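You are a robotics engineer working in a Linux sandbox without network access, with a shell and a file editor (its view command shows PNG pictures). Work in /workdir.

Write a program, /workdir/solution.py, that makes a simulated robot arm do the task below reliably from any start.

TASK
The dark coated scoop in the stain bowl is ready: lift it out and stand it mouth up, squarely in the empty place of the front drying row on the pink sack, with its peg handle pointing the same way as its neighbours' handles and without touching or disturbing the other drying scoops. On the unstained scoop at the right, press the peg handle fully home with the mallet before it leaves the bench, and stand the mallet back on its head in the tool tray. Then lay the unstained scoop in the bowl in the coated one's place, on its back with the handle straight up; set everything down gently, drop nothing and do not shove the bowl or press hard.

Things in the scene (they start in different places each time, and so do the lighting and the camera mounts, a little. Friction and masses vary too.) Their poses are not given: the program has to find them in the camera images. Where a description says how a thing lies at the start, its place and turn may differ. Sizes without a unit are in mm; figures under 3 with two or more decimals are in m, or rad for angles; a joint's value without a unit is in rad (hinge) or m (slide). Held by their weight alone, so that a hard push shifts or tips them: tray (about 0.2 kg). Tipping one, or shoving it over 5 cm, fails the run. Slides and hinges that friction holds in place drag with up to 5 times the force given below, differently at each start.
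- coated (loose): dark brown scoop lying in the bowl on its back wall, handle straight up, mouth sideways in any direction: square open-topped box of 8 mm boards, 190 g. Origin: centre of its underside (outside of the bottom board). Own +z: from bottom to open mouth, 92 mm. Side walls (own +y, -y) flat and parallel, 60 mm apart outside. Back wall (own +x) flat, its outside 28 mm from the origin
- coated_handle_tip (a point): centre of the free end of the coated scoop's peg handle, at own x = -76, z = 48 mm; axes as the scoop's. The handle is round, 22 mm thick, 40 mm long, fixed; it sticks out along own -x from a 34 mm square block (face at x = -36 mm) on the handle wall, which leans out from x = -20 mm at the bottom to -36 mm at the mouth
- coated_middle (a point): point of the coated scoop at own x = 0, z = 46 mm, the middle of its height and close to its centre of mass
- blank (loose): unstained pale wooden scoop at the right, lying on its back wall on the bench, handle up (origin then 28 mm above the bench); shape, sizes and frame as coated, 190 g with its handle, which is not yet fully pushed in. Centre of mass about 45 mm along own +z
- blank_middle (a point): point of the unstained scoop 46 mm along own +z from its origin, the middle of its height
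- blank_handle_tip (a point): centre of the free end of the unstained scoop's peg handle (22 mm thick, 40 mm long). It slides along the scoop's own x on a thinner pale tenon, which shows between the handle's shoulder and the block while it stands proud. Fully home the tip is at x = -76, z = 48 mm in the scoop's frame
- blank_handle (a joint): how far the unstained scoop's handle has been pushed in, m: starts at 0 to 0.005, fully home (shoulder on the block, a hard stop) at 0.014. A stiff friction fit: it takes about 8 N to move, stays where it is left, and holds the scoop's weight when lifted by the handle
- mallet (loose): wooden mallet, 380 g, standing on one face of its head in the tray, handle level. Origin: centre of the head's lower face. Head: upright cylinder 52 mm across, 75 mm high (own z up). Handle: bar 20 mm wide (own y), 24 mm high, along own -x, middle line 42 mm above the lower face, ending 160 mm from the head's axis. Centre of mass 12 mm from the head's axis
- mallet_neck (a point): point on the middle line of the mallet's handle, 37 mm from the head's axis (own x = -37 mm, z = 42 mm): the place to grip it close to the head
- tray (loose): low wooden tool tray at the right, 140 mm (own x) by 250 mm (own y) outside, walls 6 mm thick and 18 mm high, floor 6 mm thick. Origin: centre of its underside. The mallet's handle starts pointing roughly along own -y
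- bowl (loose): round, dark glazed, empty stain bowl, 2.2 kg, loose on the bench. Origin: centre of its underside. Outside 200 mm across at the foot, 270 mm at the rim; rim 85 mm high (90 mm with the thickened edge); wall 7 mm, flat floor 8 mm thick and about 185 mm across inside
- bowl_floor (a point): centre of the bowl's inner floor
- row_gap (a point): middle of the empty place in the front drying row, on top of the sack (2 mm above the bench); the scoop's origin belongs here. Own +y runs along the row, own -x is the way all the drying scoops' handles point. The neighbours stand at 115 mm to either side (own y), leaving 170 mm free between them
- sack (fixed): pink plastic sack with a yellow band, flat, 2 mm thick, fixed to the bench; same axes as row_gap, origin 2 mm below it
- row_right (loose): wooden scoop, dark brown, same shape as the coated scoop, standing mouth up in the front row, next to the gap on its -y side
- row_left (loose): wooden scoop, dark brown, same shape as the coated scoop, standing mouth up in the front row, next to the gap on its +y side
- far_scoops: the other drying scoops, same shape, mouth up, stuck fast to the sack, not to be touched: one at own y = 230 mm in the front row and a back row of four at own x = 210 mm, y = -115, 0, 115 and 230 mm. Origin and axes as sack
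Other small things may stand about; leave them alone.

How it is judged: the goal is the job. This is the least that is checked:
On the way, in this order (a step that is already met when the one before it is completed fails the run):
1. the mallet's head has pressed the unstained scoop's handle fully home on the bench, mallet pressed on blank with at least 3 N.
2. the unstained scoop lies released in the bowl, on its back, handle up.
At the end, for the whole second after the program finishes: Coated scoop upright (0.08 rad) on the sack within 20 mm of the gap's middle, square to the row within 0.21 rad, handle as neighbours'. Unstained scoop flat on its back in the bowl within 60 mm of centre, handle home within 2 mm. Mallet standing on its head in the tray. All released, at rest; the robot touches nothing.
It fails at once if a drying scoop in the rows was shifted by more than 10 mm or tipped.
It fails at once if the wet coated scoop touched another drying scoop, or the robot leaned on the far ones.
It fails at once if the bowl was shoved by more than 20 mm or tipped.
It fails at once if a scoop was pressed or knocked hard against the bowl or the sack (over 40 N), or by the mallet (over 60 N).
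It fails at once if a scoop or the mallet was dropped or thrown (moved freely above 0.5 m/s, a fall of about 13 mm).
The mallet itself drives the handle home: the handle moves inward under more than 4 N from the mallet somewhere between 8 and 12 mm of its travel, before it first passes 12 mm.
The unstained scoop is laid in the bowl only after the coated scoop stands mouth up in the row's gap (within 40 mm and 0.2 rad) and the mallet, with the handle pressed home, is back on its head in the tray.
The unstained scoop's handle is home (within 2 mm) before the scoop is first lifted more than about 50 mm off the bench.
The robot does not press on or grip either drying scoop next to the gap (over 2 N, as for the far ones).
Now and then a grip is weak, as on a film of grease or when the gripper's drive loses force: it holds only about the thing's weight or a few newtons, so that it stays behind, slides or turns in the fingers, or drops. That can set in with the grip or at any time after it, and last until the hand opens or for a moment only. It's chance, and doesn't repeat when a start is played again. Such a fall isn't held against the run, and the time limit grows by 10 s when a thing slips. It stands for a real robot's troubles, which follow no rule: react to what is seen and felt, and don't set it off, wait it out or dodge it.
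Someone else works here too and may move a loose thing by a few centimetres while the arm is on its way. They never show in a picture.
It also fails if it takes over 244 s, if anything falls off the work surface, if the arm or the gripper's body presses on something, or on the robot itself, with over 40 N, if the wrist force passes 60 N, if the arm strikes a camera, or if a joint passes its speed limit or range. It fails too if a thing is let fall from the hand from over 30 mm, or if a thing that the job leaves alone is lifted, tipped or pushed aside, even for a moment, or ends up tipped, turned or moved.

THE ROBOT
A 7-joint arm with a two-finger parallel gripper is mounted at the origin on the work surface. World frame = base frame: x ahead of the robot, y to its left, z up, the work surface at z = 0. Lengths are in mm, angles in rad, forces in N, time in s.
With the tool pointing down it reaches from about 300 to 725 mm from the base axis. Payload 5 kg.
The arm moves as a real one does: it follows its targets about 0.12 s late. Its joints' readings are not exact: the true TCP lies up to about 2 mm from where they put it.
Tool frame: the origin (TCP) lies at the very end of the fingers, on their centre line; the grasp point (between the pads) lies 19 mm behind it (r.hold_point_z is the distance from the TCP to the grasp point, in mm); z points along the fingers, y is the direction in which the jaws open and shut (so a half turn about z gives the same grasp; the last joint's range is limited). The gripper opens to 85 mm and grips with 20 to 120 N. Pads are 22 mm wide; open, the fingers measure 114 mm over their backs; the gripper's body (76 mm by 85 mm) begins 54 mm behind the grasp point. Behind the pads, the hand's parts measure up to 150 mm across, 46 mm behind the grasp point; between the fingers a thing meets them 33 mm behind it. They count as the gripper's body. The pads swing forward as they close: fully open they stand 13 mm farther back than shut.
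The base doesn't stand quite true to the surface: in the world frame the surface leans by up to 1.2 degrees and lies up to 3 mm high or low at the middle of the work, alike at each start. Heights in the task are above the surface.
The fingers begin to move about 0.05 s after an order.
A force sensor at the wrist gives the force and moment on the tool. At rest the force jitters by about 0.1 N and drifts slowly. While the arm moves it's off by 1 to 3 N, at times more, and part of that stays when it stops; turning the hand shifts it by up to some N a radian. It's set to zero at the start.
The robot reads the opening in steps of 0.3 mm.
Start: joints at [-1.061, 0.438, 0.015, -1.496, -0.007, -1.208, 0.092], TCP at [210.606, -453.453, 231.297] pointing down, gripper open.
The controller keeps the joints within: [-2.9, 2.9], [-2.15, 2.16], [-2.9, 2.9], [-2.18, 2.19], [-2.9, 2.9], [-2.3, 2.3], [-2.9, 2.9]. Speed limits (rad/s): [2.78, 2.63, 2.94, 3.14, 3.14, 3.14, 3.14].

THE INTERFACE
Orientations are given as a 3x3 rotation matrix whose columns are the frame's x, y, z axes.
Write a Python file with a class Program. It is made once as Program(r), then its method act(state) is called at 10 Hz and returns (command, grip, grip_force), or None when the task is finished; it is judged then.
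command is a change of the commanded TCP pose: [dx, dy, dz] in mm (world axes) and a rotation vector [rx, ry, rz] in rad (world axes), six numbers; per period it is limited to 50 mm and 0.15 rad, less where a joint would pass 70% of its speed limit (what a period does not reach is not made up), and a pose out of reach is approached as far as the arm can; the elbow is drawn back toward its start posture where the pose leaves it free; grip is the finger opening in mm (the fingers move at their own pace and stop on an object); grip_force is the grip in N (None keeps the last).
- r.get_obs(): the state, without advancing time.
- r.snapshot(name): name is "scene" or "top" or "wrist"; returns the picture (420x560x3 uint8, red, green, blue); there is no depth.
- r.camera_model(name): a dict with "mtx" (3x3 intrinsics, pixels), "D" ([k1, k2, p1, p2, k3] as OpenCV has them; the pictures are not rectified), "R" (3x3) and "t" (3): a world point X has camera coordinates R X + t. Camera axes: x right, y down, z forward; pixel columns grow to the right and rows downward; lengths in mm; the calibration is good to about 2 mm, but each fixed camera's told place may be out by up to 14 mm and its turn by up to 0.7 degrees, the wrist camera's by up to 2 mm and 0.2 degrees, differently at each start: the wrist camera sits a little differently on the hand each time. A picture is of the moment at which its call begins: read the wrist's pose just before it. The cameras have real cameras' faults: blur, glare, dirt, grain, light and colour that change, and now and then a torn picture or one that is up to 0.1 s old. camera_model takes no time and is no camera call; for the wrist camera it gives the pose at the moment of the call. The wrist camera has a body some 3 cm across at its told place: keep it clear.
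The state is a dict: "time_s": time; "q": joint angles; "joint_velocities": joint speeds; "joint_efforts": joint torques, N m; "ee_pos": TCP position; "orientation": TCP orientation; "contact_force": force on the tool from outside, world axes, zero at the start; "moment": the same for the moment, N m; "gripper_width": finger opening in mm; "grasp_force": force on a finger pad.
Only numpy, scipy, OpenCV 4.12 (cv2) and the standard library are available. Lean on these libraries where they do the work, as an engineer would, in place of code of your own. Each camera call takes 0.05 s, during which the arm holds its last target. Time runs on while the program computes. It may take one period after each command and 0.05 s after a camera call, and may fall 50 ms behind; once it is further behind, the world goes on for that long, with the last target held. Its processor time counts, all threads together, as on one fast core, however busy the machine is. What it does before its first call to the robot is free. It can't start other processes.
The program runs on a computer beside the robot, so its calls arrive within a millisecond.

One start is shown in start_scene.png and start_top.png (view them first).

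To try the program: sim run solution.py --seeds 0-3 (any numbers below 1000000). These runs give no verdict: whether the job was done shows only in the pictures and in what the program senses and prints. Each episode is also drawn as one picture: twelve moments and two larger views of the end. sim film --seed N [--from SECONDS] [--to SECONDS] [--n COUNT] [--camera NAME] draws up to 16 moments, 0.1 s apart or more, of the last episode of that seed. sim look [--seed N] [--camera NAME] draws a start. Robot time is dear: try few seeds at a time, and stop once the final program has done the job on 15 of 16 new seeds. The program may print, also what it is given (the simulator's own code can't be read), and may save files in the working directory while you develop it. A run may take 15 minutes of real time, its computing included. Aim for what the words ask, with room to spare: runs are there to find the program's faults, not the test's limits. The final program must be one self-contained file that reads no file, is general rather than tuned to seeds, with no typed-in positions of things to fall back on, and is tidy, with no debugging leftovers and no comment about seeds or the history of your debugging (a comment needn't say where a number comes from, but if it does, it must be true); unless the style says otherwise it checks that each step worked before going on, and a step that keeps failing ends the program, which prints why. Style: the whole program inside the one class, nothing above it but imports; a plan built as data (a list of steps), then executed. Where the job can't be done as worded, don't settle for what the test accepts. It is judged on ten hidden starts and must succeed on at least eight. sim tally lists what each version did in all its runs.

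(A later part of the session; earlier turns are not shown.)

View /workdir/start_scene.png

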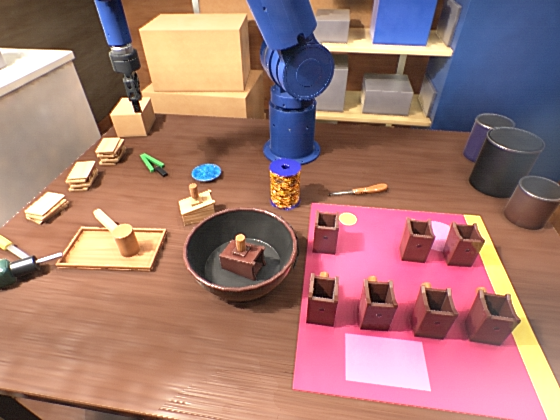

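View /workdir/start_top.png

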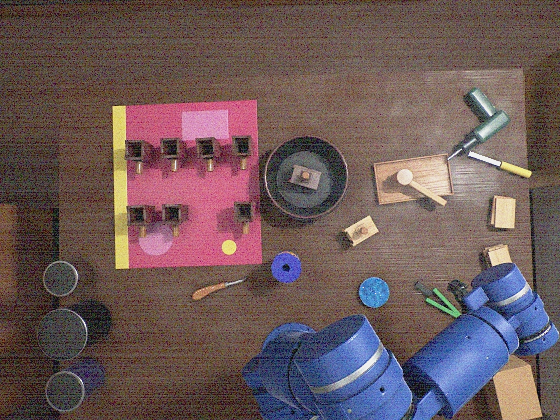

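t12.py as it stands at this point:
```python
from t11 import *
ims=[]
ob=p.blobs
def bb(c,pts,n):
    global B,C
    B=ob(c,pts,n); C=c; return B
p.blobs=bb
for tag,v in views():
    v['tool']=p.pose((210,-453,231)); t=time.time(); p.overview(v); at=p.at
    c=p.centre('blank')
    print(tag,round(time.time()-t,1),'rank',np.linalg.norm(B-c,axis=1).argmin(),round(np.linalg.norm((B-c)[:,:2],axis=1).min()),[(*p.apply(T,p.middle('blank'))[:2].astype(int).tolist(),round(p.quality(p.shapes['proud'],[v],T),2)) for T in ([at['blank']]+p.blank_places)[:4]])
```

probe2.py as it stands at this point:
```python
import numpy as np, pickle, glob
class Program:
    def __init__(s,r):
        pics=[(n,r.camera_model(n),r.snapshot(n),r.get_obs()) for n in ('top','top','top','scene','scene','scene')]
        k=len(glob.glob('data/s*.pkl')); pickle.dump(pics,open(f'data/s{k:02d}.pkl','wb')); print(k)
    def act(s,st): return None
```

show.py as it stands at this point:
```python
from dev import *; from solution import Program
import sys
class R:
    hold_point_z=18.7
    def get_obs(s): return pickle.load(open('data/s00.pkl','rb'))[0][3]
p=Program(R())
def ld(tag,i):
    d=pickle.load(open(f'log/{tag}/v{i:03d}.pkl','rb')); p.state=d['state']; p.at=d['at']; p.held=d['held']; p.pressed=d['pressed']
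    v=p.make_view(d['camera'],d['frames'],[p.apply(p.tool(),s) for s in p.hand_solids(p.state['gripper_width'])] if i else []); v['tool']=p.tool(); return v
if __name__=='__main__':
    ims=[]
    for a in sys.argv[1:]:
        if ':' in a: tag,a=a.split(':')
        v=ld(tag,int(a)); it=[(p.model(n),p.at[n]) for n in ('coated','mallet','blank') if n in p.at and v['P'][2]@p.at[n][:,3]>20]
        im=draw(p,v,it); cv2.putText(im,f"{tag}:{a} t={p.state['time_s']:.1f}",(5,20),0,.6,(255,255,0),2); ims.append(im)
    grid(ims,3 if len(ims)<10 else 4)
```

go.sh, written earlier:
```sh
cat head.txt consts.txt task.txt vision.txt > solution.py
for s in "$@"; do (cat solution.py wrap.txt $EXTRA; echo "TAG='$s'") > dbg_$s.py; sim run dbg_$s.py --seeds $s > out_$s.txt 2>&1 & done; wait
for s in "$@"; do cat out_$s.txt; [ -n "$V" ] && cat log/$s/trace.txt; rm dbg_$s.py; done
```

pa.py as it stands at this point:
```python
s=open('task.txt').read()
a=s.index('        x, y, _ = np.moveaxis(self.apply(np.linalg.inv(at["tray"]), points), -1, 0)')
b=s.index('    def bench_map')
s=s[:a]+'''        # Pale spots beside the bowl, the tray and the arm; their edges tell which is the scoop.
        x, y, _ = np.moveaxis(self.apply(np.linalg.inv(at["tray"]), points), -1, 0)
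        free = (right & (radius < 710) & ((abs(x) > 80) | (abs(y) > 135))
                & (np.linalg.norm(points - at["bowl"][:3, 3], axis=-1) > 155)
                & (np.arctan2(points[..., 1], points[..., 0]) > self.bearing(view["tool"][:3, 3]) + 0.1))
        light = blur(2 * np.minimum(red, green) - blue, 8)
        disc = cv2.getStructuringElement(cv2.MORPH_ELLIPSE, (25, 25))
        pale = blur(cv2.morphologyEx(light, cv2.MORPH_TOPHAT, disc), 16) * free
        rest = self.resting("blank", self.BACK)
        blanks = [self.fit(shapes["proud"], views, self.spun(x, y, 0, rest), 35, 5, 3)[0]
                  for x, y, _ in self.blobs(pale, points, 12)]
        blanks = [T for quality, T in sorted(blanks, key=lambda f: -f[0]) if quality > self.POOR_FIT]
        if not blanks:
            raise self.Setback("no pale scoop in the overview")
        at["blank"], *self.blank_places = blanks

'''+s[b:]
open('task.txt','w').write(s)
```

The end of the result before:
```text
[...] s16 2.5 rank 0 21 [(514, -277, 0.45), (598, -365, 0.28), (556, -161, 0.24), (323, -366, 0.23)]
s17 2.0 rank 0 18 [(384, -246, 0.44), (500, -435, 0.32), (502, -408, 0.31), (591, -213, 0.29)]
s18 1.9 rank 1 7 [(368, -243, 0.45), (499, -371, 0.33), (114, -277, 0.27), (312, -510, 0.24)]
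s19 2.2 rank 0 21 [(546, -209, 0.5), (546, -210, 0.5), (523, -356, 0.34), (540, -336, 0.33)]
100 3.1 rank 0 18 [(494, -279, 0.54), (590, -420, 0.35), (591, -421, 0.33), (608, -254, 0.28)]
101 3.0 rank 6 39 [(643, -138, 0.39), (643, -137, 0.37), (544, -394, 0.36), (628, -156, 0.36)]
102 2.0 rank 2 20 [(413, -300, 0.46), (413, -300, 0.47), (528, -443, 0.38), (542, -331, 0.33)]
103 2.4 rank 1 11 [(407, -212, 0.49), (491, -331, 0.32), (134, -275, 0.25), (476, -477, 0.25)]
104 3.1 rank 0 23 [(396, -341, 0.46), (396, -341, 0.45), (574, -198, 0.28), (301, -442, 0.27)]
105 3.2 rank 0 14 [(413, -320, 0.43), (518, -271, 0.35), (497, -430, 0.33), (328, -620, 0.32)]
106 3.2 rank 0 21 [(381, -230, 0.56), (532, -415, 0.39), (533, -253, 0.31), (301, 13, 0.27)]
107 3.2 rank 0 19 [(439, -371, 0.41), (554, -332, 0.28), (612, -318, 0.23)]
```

```bash
cd /workdir && export OMP_NUM_THREADS=1 && cat > pa.py <<'E'
s=open('task.txt').read()
a=s.index('        blanks = [self.fit(shapes["proud"], views, self.spun(x, y, 0, rest), 35')
b=s.index('        if not blanks:')
s=s[:a]+'''        fits = [self.fit(shapes["proud"], views, self.spun(x, y, 0, rest), 35, 5, 3)[0]
                for x, y, _ in self.blobs(pale, points, 10)]
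        paleness = lambda T: pale.flat[np.linalg.norm(
            points - self.apply(T, self.middle("blank")), axis=-1).argmin()]
        scored = [(quality + 0.3 * min(paleness(T), 0.3), T) for quality, T in fits if paleness(T)]
        blanks = [T for _, T in sorted(scored, key=lambda f: -f[0])]
'''+s[b:]
s=s.replace('''        light = blur(2 * np.minimum(red, green) - blue, 8)
''','''        light = blur(1.5 * green - 0.5 * blue, 8)
''')
open('task.txt','w').write(s)
E
python3 pa.py; bash go.sh; sed -i 's/round(p.quality(p.shapes\[.proud.\],\[v\],T),2))/round(p.quality(p.shapes["proud"],[v],T),2),round(float(C.flat[np.linalg.norm(PT-p.apply(T,p.middle("blank")),axis=-1).argmin()]),2))/; s/global B,C/global B,C,PT/; s/C=c;/C=c; PT=pts;/' t12.py; python3 t12.py
```

```text
s0 2.4 rank 0 6 [(541, -190, 0.53, 0.79), (217, -254, 0.2, 0.23), (443, -82, 0.19, 0.13), (632, -161, 0.19, 0.01)]
s1 2.9 rank 0 17 [(457, -346, 0.42, 0.46), (531, -120, 0.22, 0.03), (192, -252, 0.19, 0.13), (691, -143, 0.22, 0.01)]
s2 2.9 rank 0 20 [(490, -176, 0.53, 0.68), (226, -255, 0.19, 0.24), (674, -147, 0.23, 0.09), (515, -254, 0.22, 0.04)]
s3 2.8 rank 0 13 [(384, -341, 0.5, 0.71), (214, -267, 0.19, 0.1), (223, -194, 0.2, 0.04), (376, -243, 0.19, 0.01)]
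s4 2.8 rank 0 18 [(465, -219, 0.52, 0.33), (468, -153, 0.24, 0.11), (209, -242, 0.2, 0.07)]
s5 3.0 rank 0 10 [(359, -364, 0.44, 0.55), (216, -254, 0.2, 0.34), (620, -183, 0.23, 0.02), (378, -155, 0.22, 0.04)]
s6 2.5 rank 0 21 [(466, -340, 0.46, 0.43), (216, -285, 0.2, 0.12), (283, -328, 0.16, 0.03), (227, -228, 0.14, 0.05)]
s7 2.7 rank 0 20 [(434, -267, 0.49, 0.51), (354, -58, 0.24, 0.08), (445, -65, 0.25, 0.01), (209, -252, 0.2, 0.14)]
s8 2.2 rank 1 23 [(374, -396, 0.39, 0.3), (374, -396, 0.39, 0.3), (209, -255, 0.2, 0.23), (333, -257, 0.2, 0.07)]
s9 1.9 rank 0 8 [(372, -297, 0.43, 0.52), (230, -243, 0.2, 0.27), (527, -247, 0.23, 0.06), (372, -405, 0.16, 0.03)]
s10 2.4 rank 0 14 [(477, -150, 0.52, 0.56), (211, -249, 0.2, 0.19), (678, -145, 0.22, 0.0), (451, -4, 0.16, 0.08)]
s11 1.8 rank 1 3 [(408, -205, 0.45, 0.13), (270, -364, 0.26, 0.05), (281, -471, 0.24, 0.09), (449, -537, 0.24, 0.03)]
s12 2.0 rank 0 32 [(585, -164, 0.46, 0.31), (328, -533, 0.3, 0.07), (591, -67, 0.26, 0.04), (437, -384, 0.26, 0.02)]
s13 3.0 rank 0 20 [(482, -198, 0.49, 0.5), (232, -246, 0.2, 0.21), (236, -382, 0.14, 0.02), (436, -458, 0.1, 0.03)]
s14 2.2 rank 0 21 [(549, -205, 0.5, 0.32), (550, -204, 0.5, 0.32), (634, -204, 0.25, 0.01), (221, -250, 0.2, 0.12)]
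s15 1.9 rank 0 24 [(382, -345, 0.42, 0.33), (583, -202, 0.26, 0.03), (328, -446, 0.25, 0.03), (417, -134, 0.23, 0.01)]
s16 2.3 rank 0 21 [(514, -277, 0.45, 0.33), (556, -161, 0.24, 0.21), (324, -368, 0.24, 0.07), (274, -383, 0.21, 0.1)]
s17 2.5 rank 0 18 [(384, -246, 0.44, 0.41), (593, -214, 0.29, 0.04), (613, -214, 0.26, 0.04), (402, -4, 0.18, 0.22)]
s18 1.9 rank 0 14 [(368, -242, 0.45, 0.23), (214, -262, 0.2, 0.15), (437, -218, 0.2, 0.04), (293, -348, 0.2, 0.02)]
s19 2.1 rank 0 21 [(546, -209, 0.5, 0.4), (546, -210, 0.5, 0.4), (542, -122, 0.3, 0.18), (369, -478, 0.26, 0.07)]
100 2.1 rank 0 18 [(494, -279, 0.54, 0.61), (212, -278, 0.19, 0.16), (304, -95, 0.16, 0.11), (262, -406, 0.16, 0.1)]
101 1.7 rank 0 23 [(544, -394, 0.36, 0.42), (338, -478, 0.29, 0.03), (229, -266, 0.21, 0.13), (420, -224, 0.24, 0.01)]
102 1.7 rank 1 24 [(413, -300, 0.46, 0.26), (413, -300, 0.47, 0.26), (484, -229, 0.26, 0.05), (444, -214, 0.23, 0.11)]
103 2.6 rank 0 15 [(407, -212, 0.49, 0.52), (494, 21, 0.21, 0.1), (219, -260, 0.21, 0.09), (634, -151, 0.2, 0.1)]
104 2.7 rank 1 27 [(396, -341, 0.46, 0.18), (396, -341, 0.46, 0.18), (574, -198, 0.28, 0.16), (301, -442, 0.27, 0.06)]
105 1.7 rank 0 14 [(413, -320, 0.43, 0.5), (322, -310, 0.25, 0.04), (332, -45, 0.25, 0.03), (235, -235, 0.2, 0.08)]
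106 1.8 rank 0 21 [(381, -230, 0.56, 0.57), (201, -255, 0.19, 0.26), (593, -191, 0.24, 0.01), (315, -189, 0.18, 0.02)]
107 2.2 rank 0 19 [(439, -371, 0.41, 0.44), (213, -271, 0.2, 0.18), (395, -147, 0.21, 0.03), (330, -272, 0.19, 0.03)]
```

```bash
cd /workdir && export OMP_NUM_THREADS=1 && for s in 103 104 105; do echo == $s; grep -E "hold|slip|pick|setback" log/$s/trace.txt; done; cat lg.py; python3 - <<'E'
import pickle,numpy as np
for s in (100,101,102,103,104,105,106,107):
    f=open(f'log/{s}/states.pkl','rb'); L=[]
    try:
        while 1: L.append(pickle.load(f))
    except EOFError: pass
    w=[(round(a['time_s'],1),a['held'][0],round(a['grasp_force'])) for i,a in enumerate(L) if i>5 and a['held'] and L[i-3]['squeeze']>30 and a['squeeze']>30 and a['grasp_force']<0.75*a['squeeze']]
    print(s,len(w),w[:6],w[-3:])
E
```

```bash
cd /workdir && export OMP_NUM_THREADS=1 && sim run probe2.py --seeds 300-319 2>&1 | grep -vE "peaks|printed|drawn" | tail -5; ls data | wc -l
```

```text
== 103
   8.8 [2] pick coated w22 -0
  15.6 [5] the coated has slipped by 12 mm and 0.02 rad
  15.6 [5] hold 11.80064386342667 [-0.3  0.6 11.8] q 0.40 w 21.3 f 11
  18.9 [6] hold 0.0 [ 0.1  0.  -5.5] q 0.51 w 21.6 f 11
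  20.4 [6] setback (stand the coated scoop in the gap): the coated slipped as it was lifted
  24.8 [8] pick coated w22 -0
  33.3 [11] hold 0.0 [-1.5  0.2  5.4] q 0.50 w 21.1 f 34
  35.9 [12] hold 0.0 [-1.4  0.6  4.5] q 0.44 w 21.1 f 34
  41.7 [13] pick coated w60 40
  50.4 [16] hold 0.0 [1.  0.5 1.6] q 0.52 w 59.1 f 78
  53.7 [17] hold 0.0 [ 0.6  0.8 -1.9] q 0.54 w 59.1 f 79
  61.8 [18] pick coated w60 90
  68.9 [21] hold 0.0 [-0.2  0.7 -0.2] q 0.40 w 59.1 f 79
  75.5 [22] hold 0.0 [ 0.1  0.5 -0.9] q 0.43 w 59.1 f 79
  90.0 [25] pick mallet w52 90
  97.8 [28] hold 0.0 [1.1 0.5 1.9] q 0.42 w 50.2 f 119
 100.6 [29] hold 0.0 [1.1 0.4 1.3] q 0.48 w 50.2 f 120
 112.6 [30] hold 0.0 [1.  0.3 0.4] q 0.37 w 50.2 f 120
 115.3 [31] hold 0.0 [1.  0.6 1.6] q 0.40 w 50.2 f 120
 124.7 [34] pick blank w22 -0
 131.5 [37] hold 0.0 [0.5 0.9 0.6] q 0.47 w 20.2 f 68
 135.8 [38] hold 0.0 [0.5 0.9 0.3] q 0.49 w 20.2 f 68
== 104
   9.0 [2] pick coated w22 -0
  16.2 [5] hold 0.0 [ 1.5 -0.8  2.1] q 0.39 w 20.2 f 68
  19.0 [6] hold 0.0 [ 2.6 -0.3  0.7] q 0.46 w 20.2 f 68
  25.9 [7] pick coated w60 40
  34.4 [10] hold 0.0 [-2.4 -0.6 -2. ] q 0.14 w 59.7 f 12
  38.0 [11] the coated has slipped by 18 mm and 0.05 rad
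  38.0 [11] hold 18.354139900374808 [ 4.2 -0.6 -2.7] q 0.29 w 58.0 f 75
  40.1 [12] hold 0.0 [-0.  -0.   0.1] q 0.54 w 58.0 f 75
  51.1 [14] pick coated w60 90
  60.2 [17] hold 0.0 [-0.2 -0.9  0. ] q 0.52 w 59.7 f 34
  65.6 [18] hold 0.0 [-0.7 -0.8  0.3] q 0.44 w 59.7 f 34
  80.4 [22] setback (press the handle with the mallet): the blank is not to be seen
  89.3 [25] setback (press the handle with the mallet): the blank is not to be seen
  96.5 [28] setback (press the handle with the mallet): the blank is not to be seen
 105.7 [31] setback (press the handle with the mallet): the blank is not to be seen
 113.2 [34] setback (press the handle with the mallet): the unstained scoop does not lie on its back
== 105
   9.1 [2] pick coated w60 40
  18.6 [5] hold 0.0 [0.8 0.7 0.5] q 0.55 w 59.1 f 78
  21.9 [6] hold 0.0 [1.2 1.1 0.7] q 0.55 w 59.1 f 78
  30.3 [7] pick coated w60 90
  37.5 [10] hold 0.0 [-0.6  1.1 -0.5] q 0.38 w 59.1 f 79
  43.9 [11] hold 0.0 [-0.5  1.1 -0.3] q 0.38 w 59.1 f 79
  58.8 [14] pick mallet w52 90
  67.5 [17] hold 0.0 [1.4 1.5 1. ] q 0.26 w 51.8 f 8
  70.3 [18] the mallet has slipped by 26 mm and 0.01 rad
  70.3 [18] hold 25.88465702351922 [1.5 1.5 0. ] q 0.25 w 48.3 f 119
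  72.3 [19] hold 0.0 [ 0.2  0.  -0.7] q 0.48 w 48.3 f 119
  85.5 [20] hold 0.0 [-0.6 -0.2  0.7] q 0.31 w 48.3 f 119
  88.0 [21] hold 0.0 [ 0.1 -0.1 -0.6] q 0.37 w 48.3 f 119
 100.5 [24] pick blank w22 -0
 107.0 [27] hold 0.0 [ 0.3  1.9 -1.1] q 0.45 w 20.5 f 68
 111.3 [28] hold 0.0 [ 0.5  1.8 -1.8] q 0.46 w 20.5 f 68
import pickle,sys,numpy as np
np.set_printoptions(precision=1,suppress=True,linewidth=200)
def load(tag):
    f=open(f'log/{tag}/states.pkl','rb'); L=[]
    while True:
        try: L.append(pickle.load(f))
        except EOFError: return L
if __name__=='__main__':
  for s in load(sys.argv[1]):
    if float(sys.argv[2])<=s['time_s']<=float(sys.argv[3]): print(f"{s['time_s']:.2f}",s['ee_pos'],s['target'][:3,3]-s['ee_pos'],s['contact_force'],s['moment']*100,f"w {s['gripper_width']:.1f}/{s['opening']:.0f} f {s['grasp_force']:.0f}/{s['squeeze']:.0f}",s['held'])
100 0 [] []
101 0 [] []
102 99 [(55.3, 'c', 31), (55.4, 'c', 31), (55.8, 'c', 31), (55.9, 'c', 31), (56.0, 'c', 31), (56.1, 'c', 31)] [(65.5, 'c', 31), (65.6, 'c', 30), (65.7, 'c', 30)]
103 89 [(15.5, 'c', 11), (15.6, 'c', 11), (15.9, 'c', 11), (16.0, 'c', 11), (16.1, 'c', 11), (16.2, 'c', 11)] [(39.0, 'c', 33), (39.1, 'c', 33), (39.2, 'c', 33)]
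104 96 [(34.3, 'c', 12), (34.4, 'c', 12), (34.8, 'c', 12), (34.9, 'c', 12), (60.0, 'c', 34), (60.1, 'c', 34)] [(69.4, 'c', 34), (69.5, 'c', 33), (69.6, 'c', 33)]
105 7 [(67.4, 'm', 8), (67.5, 'm', 8), (67.8, 'm', 8), (67.9, 'm', 8), (68.0, 'm', 8), (68.1, 'm', 7)] [(68.0, 'm', 8), (68.1, 'm', 7), (68.2, 'm', 8)]
106 0 [] []
107 0 [] []
```

```text
seed 318: ran (1.6 s)
    38
seed 319: ran (1.6 s)
    39
20 run
46
```

```bash
cd /workdir && export OMP_NUM_THREADS=1 && python3 lg.py 104 58 61 | cut -d']' -f1,3,5; echo;  python3 lg.py 104 32.3 36 | cut -d']' -f1,3,5; echo; python3 lg.py 105 65.5 69 | cut -d']' -f1,3,5
```

```bash
cd /workdir && export OMP_NUM_THREADS=1 && cat > t13.py <<'E'
from show import *
ims=[]
for k in range(20,40):
    d=pickle.load(open(f'data/s{k:02d}.pkl','rb')); v=p.make_view(d[0][1],[q[2] for q in d[:3]]); v['tool']=p.pose((210,-453,231)); p.overview(v); S=p.shapes
    print(k,[round(p.quality(S[n],[v],p.at[n]),2) for n in ('row','bowl','tray','mallet')],[round(p.quality(S['proud'],[v],T),2) for T in [p.at['blank']]+p.blank_places][:3])
    ims.append(draw(p,v,[(S[n],p.at[n]) for n in ('row','bowl','tray','mallet')]+[(S['proud'],p.at['blank'])])[50:290,60:500])
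grid(ims,4)
E
python3 t13.py
```

View /workdir/m.png

```text
58.04 [580.9 -25.6  62. ] [-0.  -0.3  0.1] w 65.9/66 f 0/20 None
58.14 [580.9 -25.5  62. ] [ 0.2 -0.  -0.1] w 64.0/64 f 0/20 None
58.24 [580.8 -25.5  62.1] [ 0.1 -0.2 -0.1] w 62.1/62 f 0/20 None
58.34 [580.8 -25.6  62.1] [0.5 0.2 2.1] w 60.2/60 f 2/20 None
58.44 [580.9 -25.6  62.2] [0.9 0.9 9.6] w 59.7/58 f 22/20 None
58.54 [580.9 -25.5  62.2] [ 1.8 -0.9 10.5] w 59.7/56 f 22/20 None
58.64 [580.8 -25.6  62.2] [2.2 0.2 9.9] w 59.7/0 f 22/20 None
58.74 [580.8 -25.5  62.2] [ 2.6 -0.1  8.9] w 59.7/0 f 22/20 None
58.84 [580.8 -25.6  62.2] [ 2.1 -0.2  8.7] w 59.7/0 f 22/20 None
58.94 [580.7 -25.5  62.2] [ 2.  -0.4  8.5] w 59.7/0 f 22/20 coated
59.04 [580.7 -25.5  62.2] [ 1.9 -0.8  9.3] w 59.7/0 f 22/20 coated
59.14 [580.2 -25.5  62.2] [ 2.5  0.  10.5] w 59.7/0 f 22/20 coated
59.24 [580.  -25.4  62.3] [ 1.6 -0.1  4.7] w 59.7/0 f 21/20 coated
59.34 [580.  -25.4  62.3] [ 1.6 -0.2  4.9] w 59.7/0 f 21/20 coated
59.44 [579.4 -25.4  62.2] [0.7 0.7 1.7] w 59.7/0 f 22/20 coated
59.54 [578.7 -25.5  63.2] [ 0.2  0.3 -1.9] w 59.7/0 f 22/20 coated
59.64 [580.2 -25.2  65.4] [ 0.4 -0.3 -2.6] w 59.7/0 f 22/20 coated
59.74 [581.  -25.1  67.4] [-0.3 -0.5 -1.7] w 59.7/0 f 42/70 coated
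59.84 [580.8 -24.9  69.5] [-0.7  0.6 -1.9] w 59.7/0 f 42/70 coated
59.94 [581.1 -25.1  73.1] [ 0.2  0.1 -1.7] w 59.7/0 f 36/70 coated
60.04 [581.9 -25.2  76.2] [-0.   0.6 -1.4] w 59.7/0 f 34/70 coated
60.14 [581.8 -25.   77. ] [ 0.   0.3 -1.6] w 59.7/0 f 34/70 coated
60.24 [581.7 -24.9  77. ] [-0.1  0.2 -1.9] w 59.7/0 f 34/70 coated
60.61 [581.1 -25.9  77.1] [ 0.  -0.3 -2. ] w 59.7/0 f 34/70 coated
60.71 [580.1 -26.1  77.8] [ 0.4  0.6 -2.7] w 59.7/0 f 34/70 coated
60.81 [579.9 -26.3  81.9] [-0.6  0.7 -2.3] w 59.7/0 f 34/70 coated
60.91 [580.3 -26.8  90. ] [-0.5  0.3 -2. ] w 59.7/0 f 34/70 coated

32.33 [585.2 -47.5  44.2] [-0.9 -0.6 -0.3] w 85.0/85 f 0/20 None
32.43 [585.3 -45.5  43. ] [-0.2  0.5 -0.1] w 85.0/85 f 0/20 None
32.53 [585.5 -45.   42.8] [-0.1  0.5  0.3] w 85.0/85 f 0/20 None
32.63 [585.7 -45.   42.7] [-0.2  0.   0.1] w 79.4/66 f 0/20 None
32.73 [585.8 -44.8  42.8] [-0.1  0.2  0.1] w 66.7/66 f 0/20 None
32.83 [586.  -44.6  42.9] [-0.1  0.   0. ] w 65.9/66 f 0/20 None
32.93 [585.6 -44.   42.7] [-0.1 -0.1 -0.1] w 65.9/66 f 0/20 None
33.03 [585.5 -43.6  42.7] [ 0.1 -0.2  0. ] w 64.0/64 f 0/20 None
33.13 [585.6 -43.4  42.8] [ 0.  -0.2 -0.1] w 62.1/62 f 0/20 None
33.23 [585.7 -43.2  42.9] [-0.2 -0.4  0.3] w 60.2/60 f 0/20 None
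33.33 [585.8 -42.9  43. ] [-0.2 -0.8  1.5] w 59.7/58 f 21/20 None
33.43 [585.8 -43.4  43. ] [-0.3  0.9  3.6] w 59.7/56 f 22/20 None
33.53 [585.6 -44.3  42.8] [-0.2  0.3  1.5] w 59.7/0 f 22/20 None
33.63 [585.3 -45.   42.6] [ 0.9 -0.2  0.5] w 59.9/0 f 12/20 None
33.73 [584.8 -45.1  42.4] [0.6 0.2 0.7] w 59.9/0 f 12/20 None
33.83 [585.  -45.6  43.1] [ 0.1  0.5 -1.5] w 59.9/0 f 11/20 coated
33.93 [586.4 -46.3  45.9] [-0.1  0.4 -0.3] w 59.9/0 f 10/20 coated
34.03 [586.7 -46.   48.7] [ 0.2  0.2 -1.1] w 59.9/0 f 9/70 coated
34.13 [586.1 -45.9  50.6] [-0.1 -0.1 -1.7] w 59.7/0 f 11/70 coated
34.23 [585.4 -46.3  53.2] [ 0.2  0.3 -1.3] w 59.7/0 f 12/70 coated
34.33 [585.4 -46.8  55.7] [ 0.1 -0.3 -1.2] w 59.7/0 f 12/70 coated
34.43 [585.5 -47.   56.6] [-0.3  0.1 -1.1] w 59.7/0 f 12/70 coated
34.75 [585.8 -45.6  57.3] [-0.  -0.3 -1.1] w 59.7/0 f 12/70 coated
34.85 [585.2 -45.1  57.8] [ 0.1 -0.3 -1.6] w 59.7/0 f 12/70 coated
34.95 [584.8 -45.   60.4] [ 0.1 -0.7 -2.9] w 58.0/0 f 75/70 coated
35.05 [585.  -45.4  64.6] [-0.5  0.6 -1.7] w 58.0/0 f 75/70 coated
35.15 [585.2 -46.1  68.5] [-0.6 -0.3 -1.3] w 58.0/0 f 75/70 coated
35.25 [585.2 -46.1  71.1] [ 0.4 -0.7 -2.1] w 58.0/0 f 75/70 coated
35.35 [585.3 -44.   72.4] [ 0.5  0.1 -1.9] w 58.0/0 f 75/70 coated
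35.45 [585.5 -41.5  73.2] [ 0.1  0.  -2.2] w 58.0/0 f 75/70 coated
35.55 [584.6 -41.9  74.8] [ 0.4 -1.4 -2.8] w 58.0/0 f 75/70 coated
35.65 [583.6 -41.8  79.3] [ 1.4  0.3 -1.6] w 58.0/0 f 75/70 coated
35.75 [583.1 -40.7  85.8] [ 0.1  1.2 -2.4] w 58.0/0 f 75/70 coated
35.85 [583.1 -39.3  91.2] [-0.7  0.7 -0.1] w 58.0/0 f 75/70 coated
35.95 [582.6 -38.   94.7] [-0.4 -1.7 -2.3] w 58.0/0 f 75/70 coated

65.56 [ 539.4 -331.8   41.4] [-0.6 -1.2 -0.2] w 79.4/58 f 0/20 None
65.66 [ 539.4 -331.8   41.4] [-0.3 -1.2 -0.1] w 65.9/58 f 0/20 None
65.76 [ 539.3 -331.8   41.4] [-0.3 -1.4 -0.1] w 58.0/58 f 0/20 None
65.86 [ 539.2 -331.7   41.4] [-0.4 -1.5 -0.3] w 58.0/58 f 0/20 None
65.96 [ 539.2 -331.7   41.4] [-0.4 -1.3 -0.3] w 56.2/56 f 0/20 None
66.06 [ 539.1 -331.7   41.5] [-1.2 -1.1  0.8] w 54.0/54 f 1/20 None
66.16 [ 539.  -331.7   41.5] [ 0.8 -1.3  0.4] w 52.1/52 f 1/20 None
66.26 [ 539.1 -331.7   41.6] [ 0.5 -0.7  9.7] w 51.6/50 f 20/20 None
66.36 [ 539.  -331.7   41.6] [ 1.4 -1.6  7.9] w 51.6/48 f 20/20 None
66.46 [ 539.1 -331.5   41.6] [-0.9 -1.9  0.3] w 51.6/0 f 21/20 None
66.56 [ 539.4 -331.6   41.8] [-1.1 -1.4 -0.5] w 51.8/0 f 8/20 None
66.66 [ 539.9 -332.    42.2] [-0.7 -1.1 -0.9] w 51.8/0 f 8/20 None
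66.76 [ 540.2 -332.    42.5] [ 0.8 -1.5 -0.5] w 51.8/0 f 8/20 mallet
66.86 [ 539.3 -331.5   43.2] [ 0.7 -1.6 -0.6] w 51.8/0 f 8/20 mallet
66.96 [ 539.2 -331.4   43.9] [ 0.5 -1.8 -0.3] w 51.8/0 f 7/20 mallet
67.06 [ 539.2 -331.3   45.6] [-0.3 -2.1 -1. ] w 51.8/0 f 7/115 mallet
67.16 [ 539.3 -331.4   48.3] [-0.9 -1.7 -0.8] w 51.8/0 f 6/115 mallet
67.26 [ 539.7 -331.8   52.5] [-0.8 -1.1 -0.7] w 51.8/0 f 6/115 mallet
67.36 [ 540.3 -332.2   55.6] [-0.7 -1.4 -0.9] w 51.8/0 f 8/115 mallet
67.46 [ 540.3 -332.2   56.4] [-0.7 -1.3 -0.1] w 51.8/0 f 8/115 mallet
67.77 [ 539.8 -332.8   56.5] [ 0.2 -0.9 -0.7] w 51.8/0 f 8/115 mallet
67.87 [ 539.  -332.5   56.7] [ 0.2 -1.6 -0.9] w 51.8/0 f 8/115 mallet
67.97 [ 538.9 -332.6   57.5] [ 0.5 -1.5 -0.7] w 51.8/0 f 8/115 mallet
68.07 [ 539.  -332.4   59.2] [-0.3 -1.5 -1.3] w 51.8/0 f 7/115 mallet
68.17 [ 539.2 -332.5   61.5] [-1.7 -1.7 -0.5] w 51.6/0 f 8/115 mallet
68.27 [ 540.4 -332.3   65.3] [-1.2 -1.6 -4.6] w 48.6/0 f 119/115 mallet
68.37 [ 536.2 -331.2   69.8] [ 0.5 -0.5 -4.2] w 48.3/0 f 119/115 mallet
68.47 [ 525.  -332.3   75.7] [ 1.8 -1.  -5.6] w 48.3/0 f 119/115 mallet
68.57 [ 511.8 -337.1   85.1] [-0.4 -1.9 -4.8] w 48.3/0 f 119/115 mallet
68.67 [ 502.4 -342.3   98.5] [-1.7 -1.8 -3.4] w 48.3/0 f 119/115 mallet
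68.77 [ 494.5 -344.9  111.5] [-1.  -2.7 -2.6] w 48.3/0 f 119/115 mallet
68.87 [ 483.6 -346.5  121.7] [-1.1 -2.  -3.9] w 48.3/0 f 119/115 mallet
68.97 [ 471.4 -348.9  132.2] [-0.9 -1.9 -4.4] w 48.3/0 f 119/115 mallet
```

```text
20 [0.35, 0.65, 0.51, 0.58] [0.46, 0.46, 0.34]
21 [0.34, 0.61, 0.5, 0.54] [0.35, 0.24, 0.21]
22 [0.34, 0.58, 0.59, 0.59] [0.47, 0.2, 0.18]
23 [0.38, 0.7, 0.59, 0.54] [0.47, 0.24, 0.18]
24 [0.32, 0.71, 0.46, 0.58] [0.46, 0.28, 0.26]
25 [0.36, 0.68, 0.65, 0.58] [0.45, 0.31, 0.18]
26 [0.38, 0.68, 0.68, 0.57] [0.51, 0.26, 0.2]
27 [0.22, 0.56, 0.65, 0.41] [0.42, 0.28, 0.19]
28 [0.4, 0.67, 0.72, 0.61] [0.53, 0.27, 0.27]
29 [0.34, 0.52, 0.61, 0.59] [0.49, 0.2, 0.19]
30 [0.36, 0.67, 0.62, 0.59] [0.42, 0.2, 0.18]
31 [0.34, 0.69, 0.58, 0.58] [0.47, 0.47, 0.23]
32 [0.36, 0.62, 0.57, 0.29] [0.43, 0.25, 0.24]
33 [0.32, 0.7, 0.61, 0.5] [0.49, 0.24, 0.21]
34 [0.36, 0.66, 0.66, 0.55] [0.46, 0.3, 0.2]
35 [0.37, 0.66, 0.53, 0.59] [0.47, 0.47, 0.32]
36 [0.38, 0.67, 0.55, 0.52] [0.52, 0.19, 0.22]
37 [0.3, 0.68, 0.7, 0.51] [0.5, 0.2, 0.27]
38 [0.35, 0.7, 0.67, 0.48] [0.46, 0.3, 0.2]
39 [0.35, 0.64, 0.52, 0.59] [0.5, 0.24, 0.27]
```

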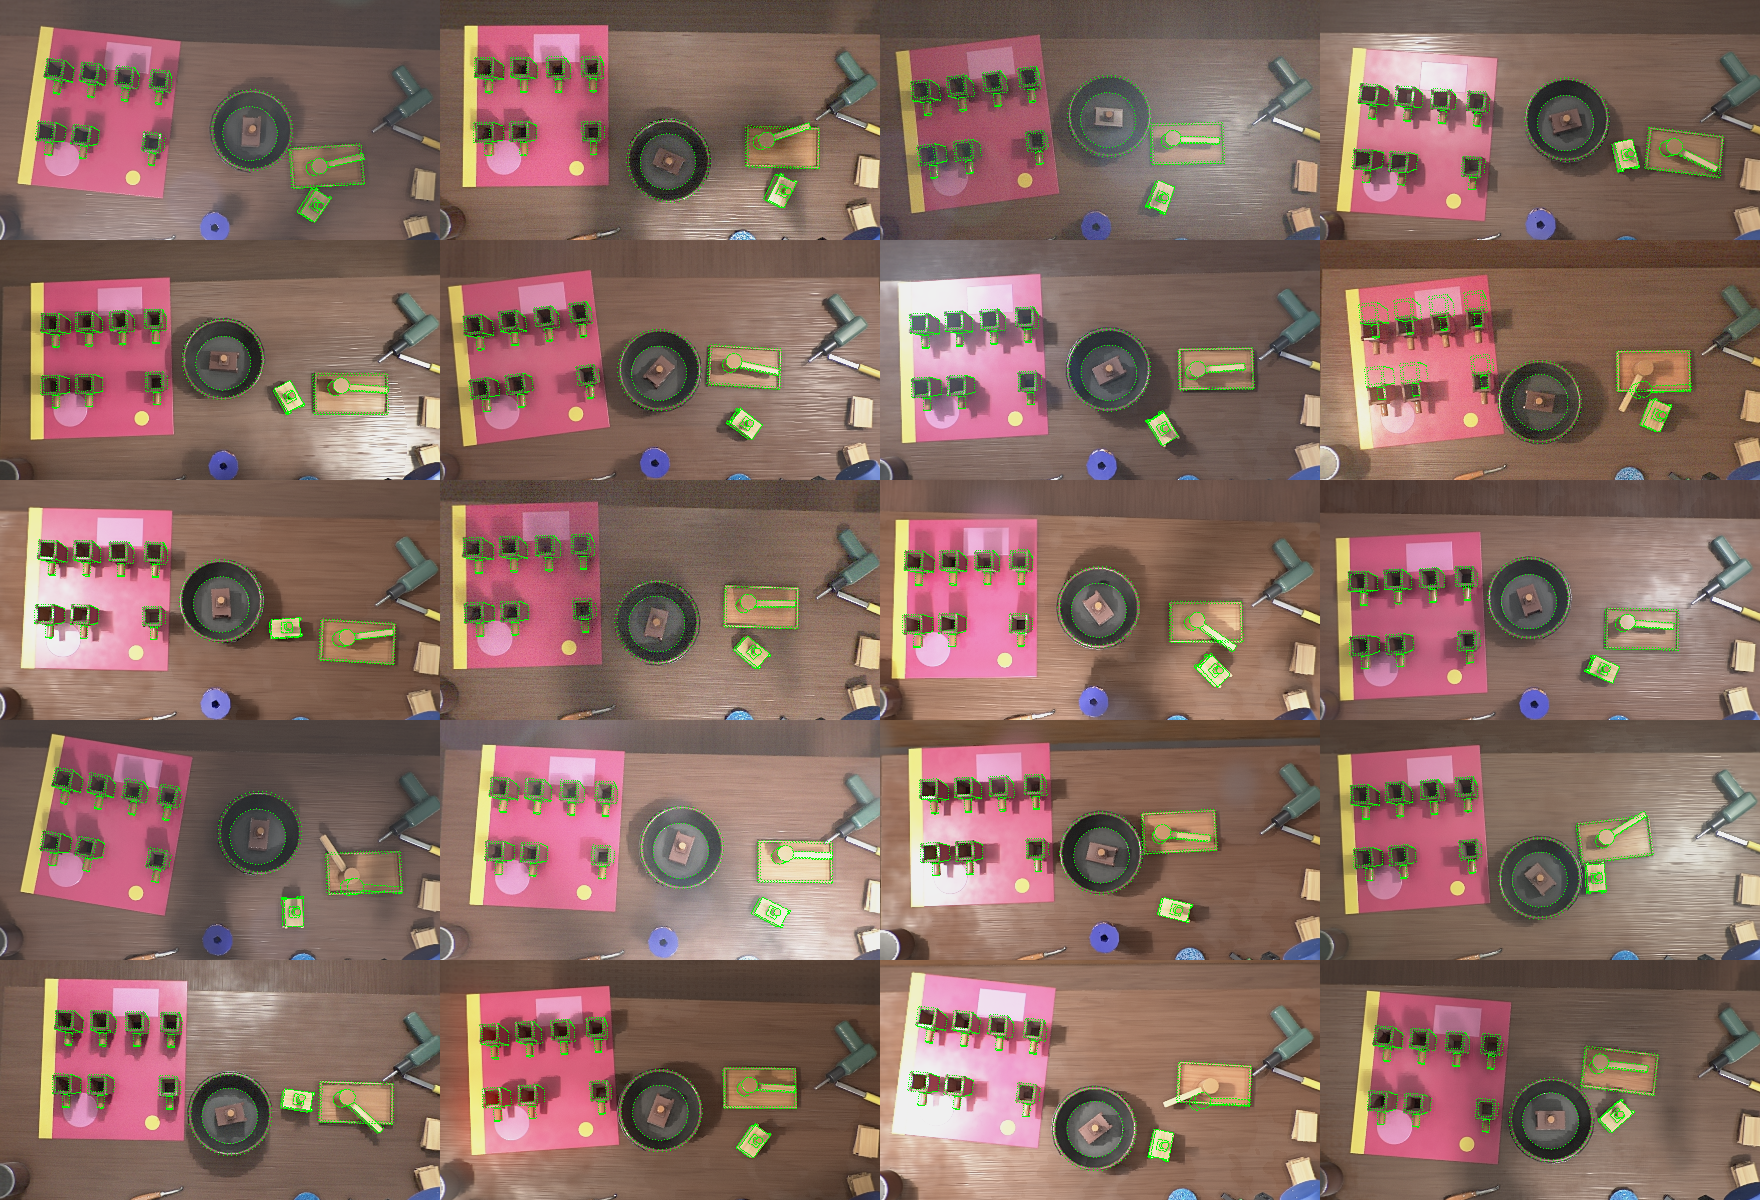

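```bash
cd /workdir && export OMP_NUM_THREADS=1 && cat t5.py; cat > t14.py <<'E'
from show import *
for k in range(40):
    d=pickle.load(open(f'data/s{k:02d}.pkl','rb')); v=p.make_view(d[0][1],[q[2] for q in d[:3]]); views=[v]; self=p; shapes=p.shapes
    colours, points = self.bench_map(v, 55)
    red, green, blue = cv2.split(np.log(colours + 10))
    blur = lambda image, mm: cv2.GaussianBlur(image, (0, 0), mm / 4)
    pink = blur(np.clip(np.minimum(red - green, 2 * (blue - green)), 0, 0.3), 110)
    x, y, _ = points.reshape(-1, 3)[pink.argmax()]
    middle = self.pose(-np.r_[np.mean(self.ROW_PLACES, axis=0), 0])
    starts = self.spun(x, y, self.FLOORS["row"], middle, np.arange(-0.6, 0.6, 0.04))
    f = self.fit(shapes["row"], views, starts, 230, 6, 6)
    dark=blur(red,60)-blur(red,16)
    def dk(T):
        P=p.apply(T,[(a,b,55) for a,b in p.ROW_PLACES]); return p.sample(dark,((P[:,1::-1]+(750,-150))/4)[None]).mean()
    print(k,round(x),round(y),[(*T[:2,3].astype(int).tolist(),round(p.yaw(T),2),round(q,2),round(float(dk(T)),2)) for q,T in f[:4]])
E
python3 t14.py
```

```bash
cd /workdir && export OMP_NUM_THREADS=1 && sim run probe2.py --seeds 320-359 2>&1 | tail -1; ls data | wc -l
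```

```text
from dev import *; from solution import Program
import sys,copy
ATS=pickle.load(open('data/ats.pkl','rb')); d=pickle.load(open('data/s00.pkl','rb'))
class R:
    hold_point_z=18.7
    def get_obs(s): return d[0][3]
p=Program(R())
def setq(q):
    T,_=p.kinematics(q); p.target=T; p.state=dict(p.state,q=q,ee_pos=T[:3,3],orientation=T[:3,:3])
def fake(poses,speed,joints=None,guard=0):
    if joints is None: joints=p.predict(p.joints(),poses)
    if joints is None: raise p.Setback(f'move {p.joints()}')
    setq(joints[-1]); yield
p.follow=fake; p.come_to_rest=lambda:iter(())
Q=[]
run=lambda g:list(g)
def desc(g):
    G=g['pose']; return f"{'w' if g['width']==60 else 'p' if g['width']==22 else 'h'}{np.degrees(np.arctan2(-G[2,2],G[0,2])):.0f}"
def transfer(name):
    out=''; p.visited=[]
    for st in range(5):
        run(p.view_from(p.centre(name),125,.3)); t=time.time(); g,goal=p.choose_transfer(name); out+=f"{desc(g)}{'' if p.floor(*p.apply(goal,p.middle(name))[:2])>2 or goal is p.at['row'] else '*'}({time.time()-t:.1f}) "
        take=p.at[name]@g['pose']; run(p.travel([take@p.pose((0,0,-75))])); run(p.move(take,1)); run(p.move(p.pose((0,0,14))@take,1))
        p.held=dict(name=name,pose=np.linalg.inv(g['pose']),width=g['width'],sure=True)
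        assert [x for x in [0] if run(p.travel([p.pose((0,0,20))@goal@g['pose']])) is not None]
        run(p.move(goal@g['pose'],1)); Q.append(p.joints());  p.held=None; p.at[name]=goal; run(p.move(p.target@p.pose((0,0,-65)),1))
        if p.in_place(name): return out
    return out+'NOTDONE'
if __name__=='__main__':
  for k in range(int(sys.argv[1]),20,4):
    res=[]
    for yaw in np.arange(8)*np.pi/4+k*.1:
        p.at=copy.deepcopy(ATS[k]); p.held=None; setq(p.home)
        p.at['coated']=p.on_bench(*(p.at['bowl'][:2,3]+np.random.uniform(-10,10,2)),8,yaw)@p.resting('coated',p.BACK)
        try:
            x,y,_=p.apply(p.at['row'],(50,0,0)); run(p.view_from(p.on_bench(x,y,50)[:3,3],210,0,p.yaw(p.at['row'])))
            res.append(transfer('coated'))
        except p.Setback as e: res.append('FAIL '+str(e)+str(p.joints()))
    p.held=None
    try:
        run(p.view_from(p.centre('blank'),125,.3));run(p.view_from(p.centre('mallet'),125,.3))
        g,_=p.choose_grasp('mallet',p.over_peg()); res.append(f"mallet {g and g['cost']}")
        res.append(transfer('mallet')); res.append(transfer('blank'))
    except p.Setback as e: res.append('FAIL '+str(e)+str(p.joints()))
    print(k,np.min(Q,0),np.max(Q,0),ATS[k]['bowl'][:2,3],' | '.join(res))
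0 658 342 [(587, 327, np.float64(-0.16), 0.3, 0.45), (586, 328, np.float64(-0.16), 0.3, 0.45), (381, 360, np.float64(-0.15), 0.26, 0.16), (567, 215, np.float64(-0.17), 0.19, 0.29)]
1 898 474 [(561, 382, np.float64(0.14), 0.33, 0.55), (563, 382, np.float64(0.14), 0.33, 0.55), (561, 387, np.float64(0.12), 0.32, 0.56), (615, 391, np.float64(0.13), 0.21, -0.1)]
2 898 326 [(566, 333, np.float64(-0.12), 0.37, 0.74), (566, 331, np.float64(-0.12), 0.37, 0.73), (552, 288, np.float64(-0.13), 0.25, 0.29), (581, 440, np.float64(-0.09), 0.23, 0.39)]
3 514 262 [(489, 230, np.float64(0.03), 0.39, 0.39), (495, 225, np.float64(0.05), 0.35, 0.36), (485, 234, np.float64(0.01), 0.34, 0.39), (487, 344, np.float64(0.03), 0.24, 0.16)]
4 650 370 [(590, 342, np.float64(-0.14), 0.36, 0.64), (590, 342, np.float64(-0.13), 0.36, 0.64), (385, 370, np.float64(-0.14), 0.28, 0.29), (572, 230, np.float64(-0.15), 0.23, 0.37)]
5 710 370 [(590, 356, np.float64(-0.08), 0.3, 0.38), (593, 353, np.float64(-0.06), 0.3, 0.38), (602, 467, np.float64(-0.07), 0.2, 0.21), (587, 235, np.float64(-0.04), 0.2, 0.2)]
6 634 366 [(571, 325, np.float64(-0.02), 0.35, 0.69), (569, 326, np.float64(-0.03), 0.35, 0.7), (361, 332, np.float64(-0.03), 0.28, 0.34), (572, 439, np.float64(-0.02), 0.23, 0.4)]
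7 622 402 [(578, 360, np.float64(-0.07), 0.38, 0.65), (576, 362, np.float64(-0.08), 0.38, 0.65), (371, 374, np.float64(-0.07), 0.29, 0.31), (570, 246, np.float64(-0.07), 0.25, 0.34)]
8 626 382 [(570, 345, np.float64(-0.14), 0.32, 0.64), (575, 345, np.float64(-0.12), 0.3, 0.63), (569, 354, np.float64(-0.16), 0.27, 0.65), (629, 337, np.float64(-0.13), 0.22, -0.17)]
9 742 370 [(609, 332, np.float64(0.09), 0.28, 0.36), (605, 335, np.float64(0.08), 0.27, 0.37), (398, 318, np.float64(0.08), 0.2, 0.13), (613, 221, np.float64(0.07), 0.18, 0.21)]
10 662 362 [(594, 328, np.float64(-0.11), 0.34, 0.66), (593, 329, np.float64(-0.11), 0.34, 0.67), (595, 325, np.float64(-0.1), 0.34, 0.64), (386, 351, np.float64(-0.11), 0.29, 0.31)]
11 622 362 [(532, 340, np.float64(-0.14), 0.34, 0.3), (531, 341, np.float64(-0.14), 0.34, 0.3), (327, 367, np.float64(-0.13), 0.25, 0.13), (514, 229, np.float64(-0.15), 0.23, 0.18)]
12 898 390 [(556, 379, np.float64(-0.1), 0.34, 0.72), (549, 264, np.float64(-0.09), 0.24, 0.42), (614, 371, np.float64(-0.11), 0.22, -0.18), (569, 491, np.float64(-0.08), 0.21, 0.45)]
13 746 382 [(609, 376, np.float64(-0.08), 0.33, 0.37), (612, 376, np.float64(-0.06), 0.32, 0.38), (401, 392, np.float64(-0.08), 0.3, 0.16), (402, 390, np.float64(-0.07), 0.29, 0.15)]
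14 650 394 [(588, 345, np.float64(0.12), 0.35, 0.62), (589, 343, np.float64(0.13), 0.35, 0.61), (379, 321, np.float64(0.12), 0.26, 0.31), (603, 230, np.float64(0.12), 0.24, 0.36)]
15 646 390 [(583, 363, np.float64(-0.12), 0.35, 0.61), (583, 367, np.float64(-0.13), 0.34, 0.62), (582, 364, np.float64(-0.13), 0.34, 0.61), (565, 252, np.float64(-0.14), 0.23, 0.37)]
16 898 354 [(563, 324, np.float64(-0.04), 0.33, 0.64), (563, 325, np.float64(-0.05), 0.33, 0.64), (557, 209, np.float64(-0.05), 0.23, 0.4), (555, 211, np.float64(-0.06), 0.23, 0.39)]
17 650 370 [(576, 328, np.float64(-0.04), 0.31, 0.69), (369, 333, np.float64(-0.03), 0.28, 0.29), (367, 337, np.float64(-0.04), 0.27, 0.3), (580, 441, np.float64(-0.04), 0.21, 0.38)]
18 630 378 [(569, 356, np.float64(-0.12), 0.37, 0.54), (568, 357, np.float64(-0.13), 0.36, 0.54), (365, 379, np.float64(-0.12), 0.28, 0.2), (621, 351, np.float64(-0.13), 0.26, -0.06)]
19 642 406 [(572, 381, np.float64(-0.13), 0.35, 0.63), (572, 380, np.float64(-0.13), 0.35, 0.62), (572, 379, np.float64(-0.13), 0.35, 0.62), (555, 266, np.float64(-0.14), 0.26, 0.37)]
20 646 382 [(578, 342, np.float64(-0.07), 0.35, 0.57), (578, 344, np.float64(-0.08), 0.34, 0.57), (581, 341, np.float64(-0.06), 0.34, 0.56), (370, 357, np.float64(-0.07), 0.28, 0.27)]
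21 654 382 [(600, 343, np.float64(0.03), 0.34, 0.7), (599, 346, np.float64(0.01), 0.33, 0.71), (393, 338, np.float64(0.02), 0.26, 0.33), (597, 456, np.float64(0.03), 0.22, 0.41)]
22 898 402 [(559, 307, np.float64(0.14), 0.34, 0.53), (559, 305, np.float64(0.14), 0.34, 0.52), (619, 315, np.float64(0.14), 0.23, -0.15), (571, 195, np.float64(0.12), 0.22, 0.31)]
23 506 398 [(506, 350, np.float64(-0.07), 0.38, 0.51), (505, 351, np.float64(-0.08), 0.38, 0.52), (506, 350, np.float64(-0.07), 0.38, 0.51), (496, 236, np.float64(-0.08), 0.26, 0.24)]
24 646 406 [(590, 367, np.float64(0.02), 0.33, 0.69), (588, 368, np.float64(0.01), 0.33, 0.69), (584, 257, np.float64(-0.02), 0.24, 0.41), (589, 404, np.float64(0.01), 0.23, 0.31)]
25 638 414 [(580, 368, np.float64(0.12), 0.36, 0.68), (580, 366, np.float64(0.12), 0.36, 0.67), (579, 371, np.float64(0.11), 0.34, 0.69), (373, 343, np.float64(0.11), 0.27, 0.34)]
26 586 406 [(571, 380, np.float64(0.04), 0.38, 0.45), (572, 382, np.float64(0.04), 0.38, 0.46), (572, 381, np.float64(0.04), 0.38, 0.46), (366, 372, np.float64(0.05), 0.3, 0.23)]
27 898 378 [(591, 344, np.float64(0.11), 0.23, -0.16), (594, 323, np.float64(0.12), 0.18, -0.19), (747, 362, np.float64(0.08), 0.16, 0.22), (741, 248, np.float64(0.01), 0.15, 0.17)]
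28 898 386 [(575, 340, np.float64(-0.0), 0.4, 0.55), (577, 339, np.float64(0.0), 0.39, 0.56), (576, 108, np.float64(0.02), 0.25, 0.19), (578, 449, np.float64(0.03), 0.23, 0.31)]
29 650 406 [(587, 369, np.float64(0.06), 0.34, 0.54), (589, 368, np.float64(0.07), 0.34, 0.53), (377, 355, np.float64(0.06), 0.28, 0.29), (376, 358, np.float64(0.05), 0.28, 0.3)]
30 898 426 [(571, 371, np.float64(0.04), 0.36, 0.6), (570, 374, np.float64(0.03), 0.36, 0.6), (573, 369, np.float64(0.05), 0.36, 0.58), (573, 258, np.float64(0.03), 0.24, 0.31)]
31 574 406 [(510, 363, np.float64(0.06), 0.34, 0.64), (511, 361, np.float64(0.06), 0.34, 0.63), (568, 368, np.float64(0.06), 0.25, -0.17), (520, 244, np.float64(0.08), 0.25, 0.41)]
32 898 318 [(558, 321, np.float64(-0.14), 0.36, 0.58), (558, 323, np.float64(-0.15), 0.36, 0.59), (573, 433, np.float64(-0.14), 0.23, 0.34), (539, 211, np.float64(-0.16), 0.22, 0.33)]
33 626 390 [(587, 352, np.float64(-0.02), 0.32, 0.5), (585, 353, np.float64(-0.03), 0.31, 0.51), (378, 359, np.float64(-0.03), 0.27, 0.26), (585, 237, np.float64(-0.02), 0.21, 0.29)]
34 898 398 [(588, 353, np.float64(0.02), 0.36, 0.58), (587, 354, np.float64(0.02), 0.36, 0.58), (587, 241, np.float64(0.01), 0.24, 0.41), (579, 308, np.float64(0.02), 0.23, 0.28)]
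35 630 398 [(580, 357, np.float64(0.07), 0.36, 0.65), (580, 355, np.float64(0.07), 0.36, 0.64), (589, 239, np.float64(0.07), 0.25, 0.37), (587, 241, np.float64(0.06), 0.24, 0.37)]
36 650 358 [(591, 315, np.float64(-0.0), 0.38, 0.78), (593, 315, np.float64(0.0), 0.38, 0.78), (382, 316, np.float64(-0.0), 0.3, 0.36), (383, 313, np.float64(0.01), 0.27, 0.35)]
37 650 370 [(597, 323, np.float64(0.09), 0.3, 0.5), (601, 322, np.float64(0.1), 0.29, 0.5), (387, 303, np.float64(0.09), 0.24, 0.17), (386, 306, np.float64(0.08), 0.24, 0.18)]
38 674 342 [(582, 355, np.float64(-0.11), 0.36, 0.52), (583, 353, np.float64(-0.11), 0.35, 0.5), (376, 378, np.float64(-0.12), 0.29, 0.19), (566, 242, np.float64(-0.13), 0.26, 0.3)]
39 582 346 [(520, 313, np.float64(-0.07), 0.35, 0.65), (523, 313, np.float64(-0.06), 0.34, 0.65), (513, 199, np.float64(-0.07), 0.24, 0.4), (518, 197, np.float64(-0.05), 0.23, 0.4)]
```

```text
40 run
86
```

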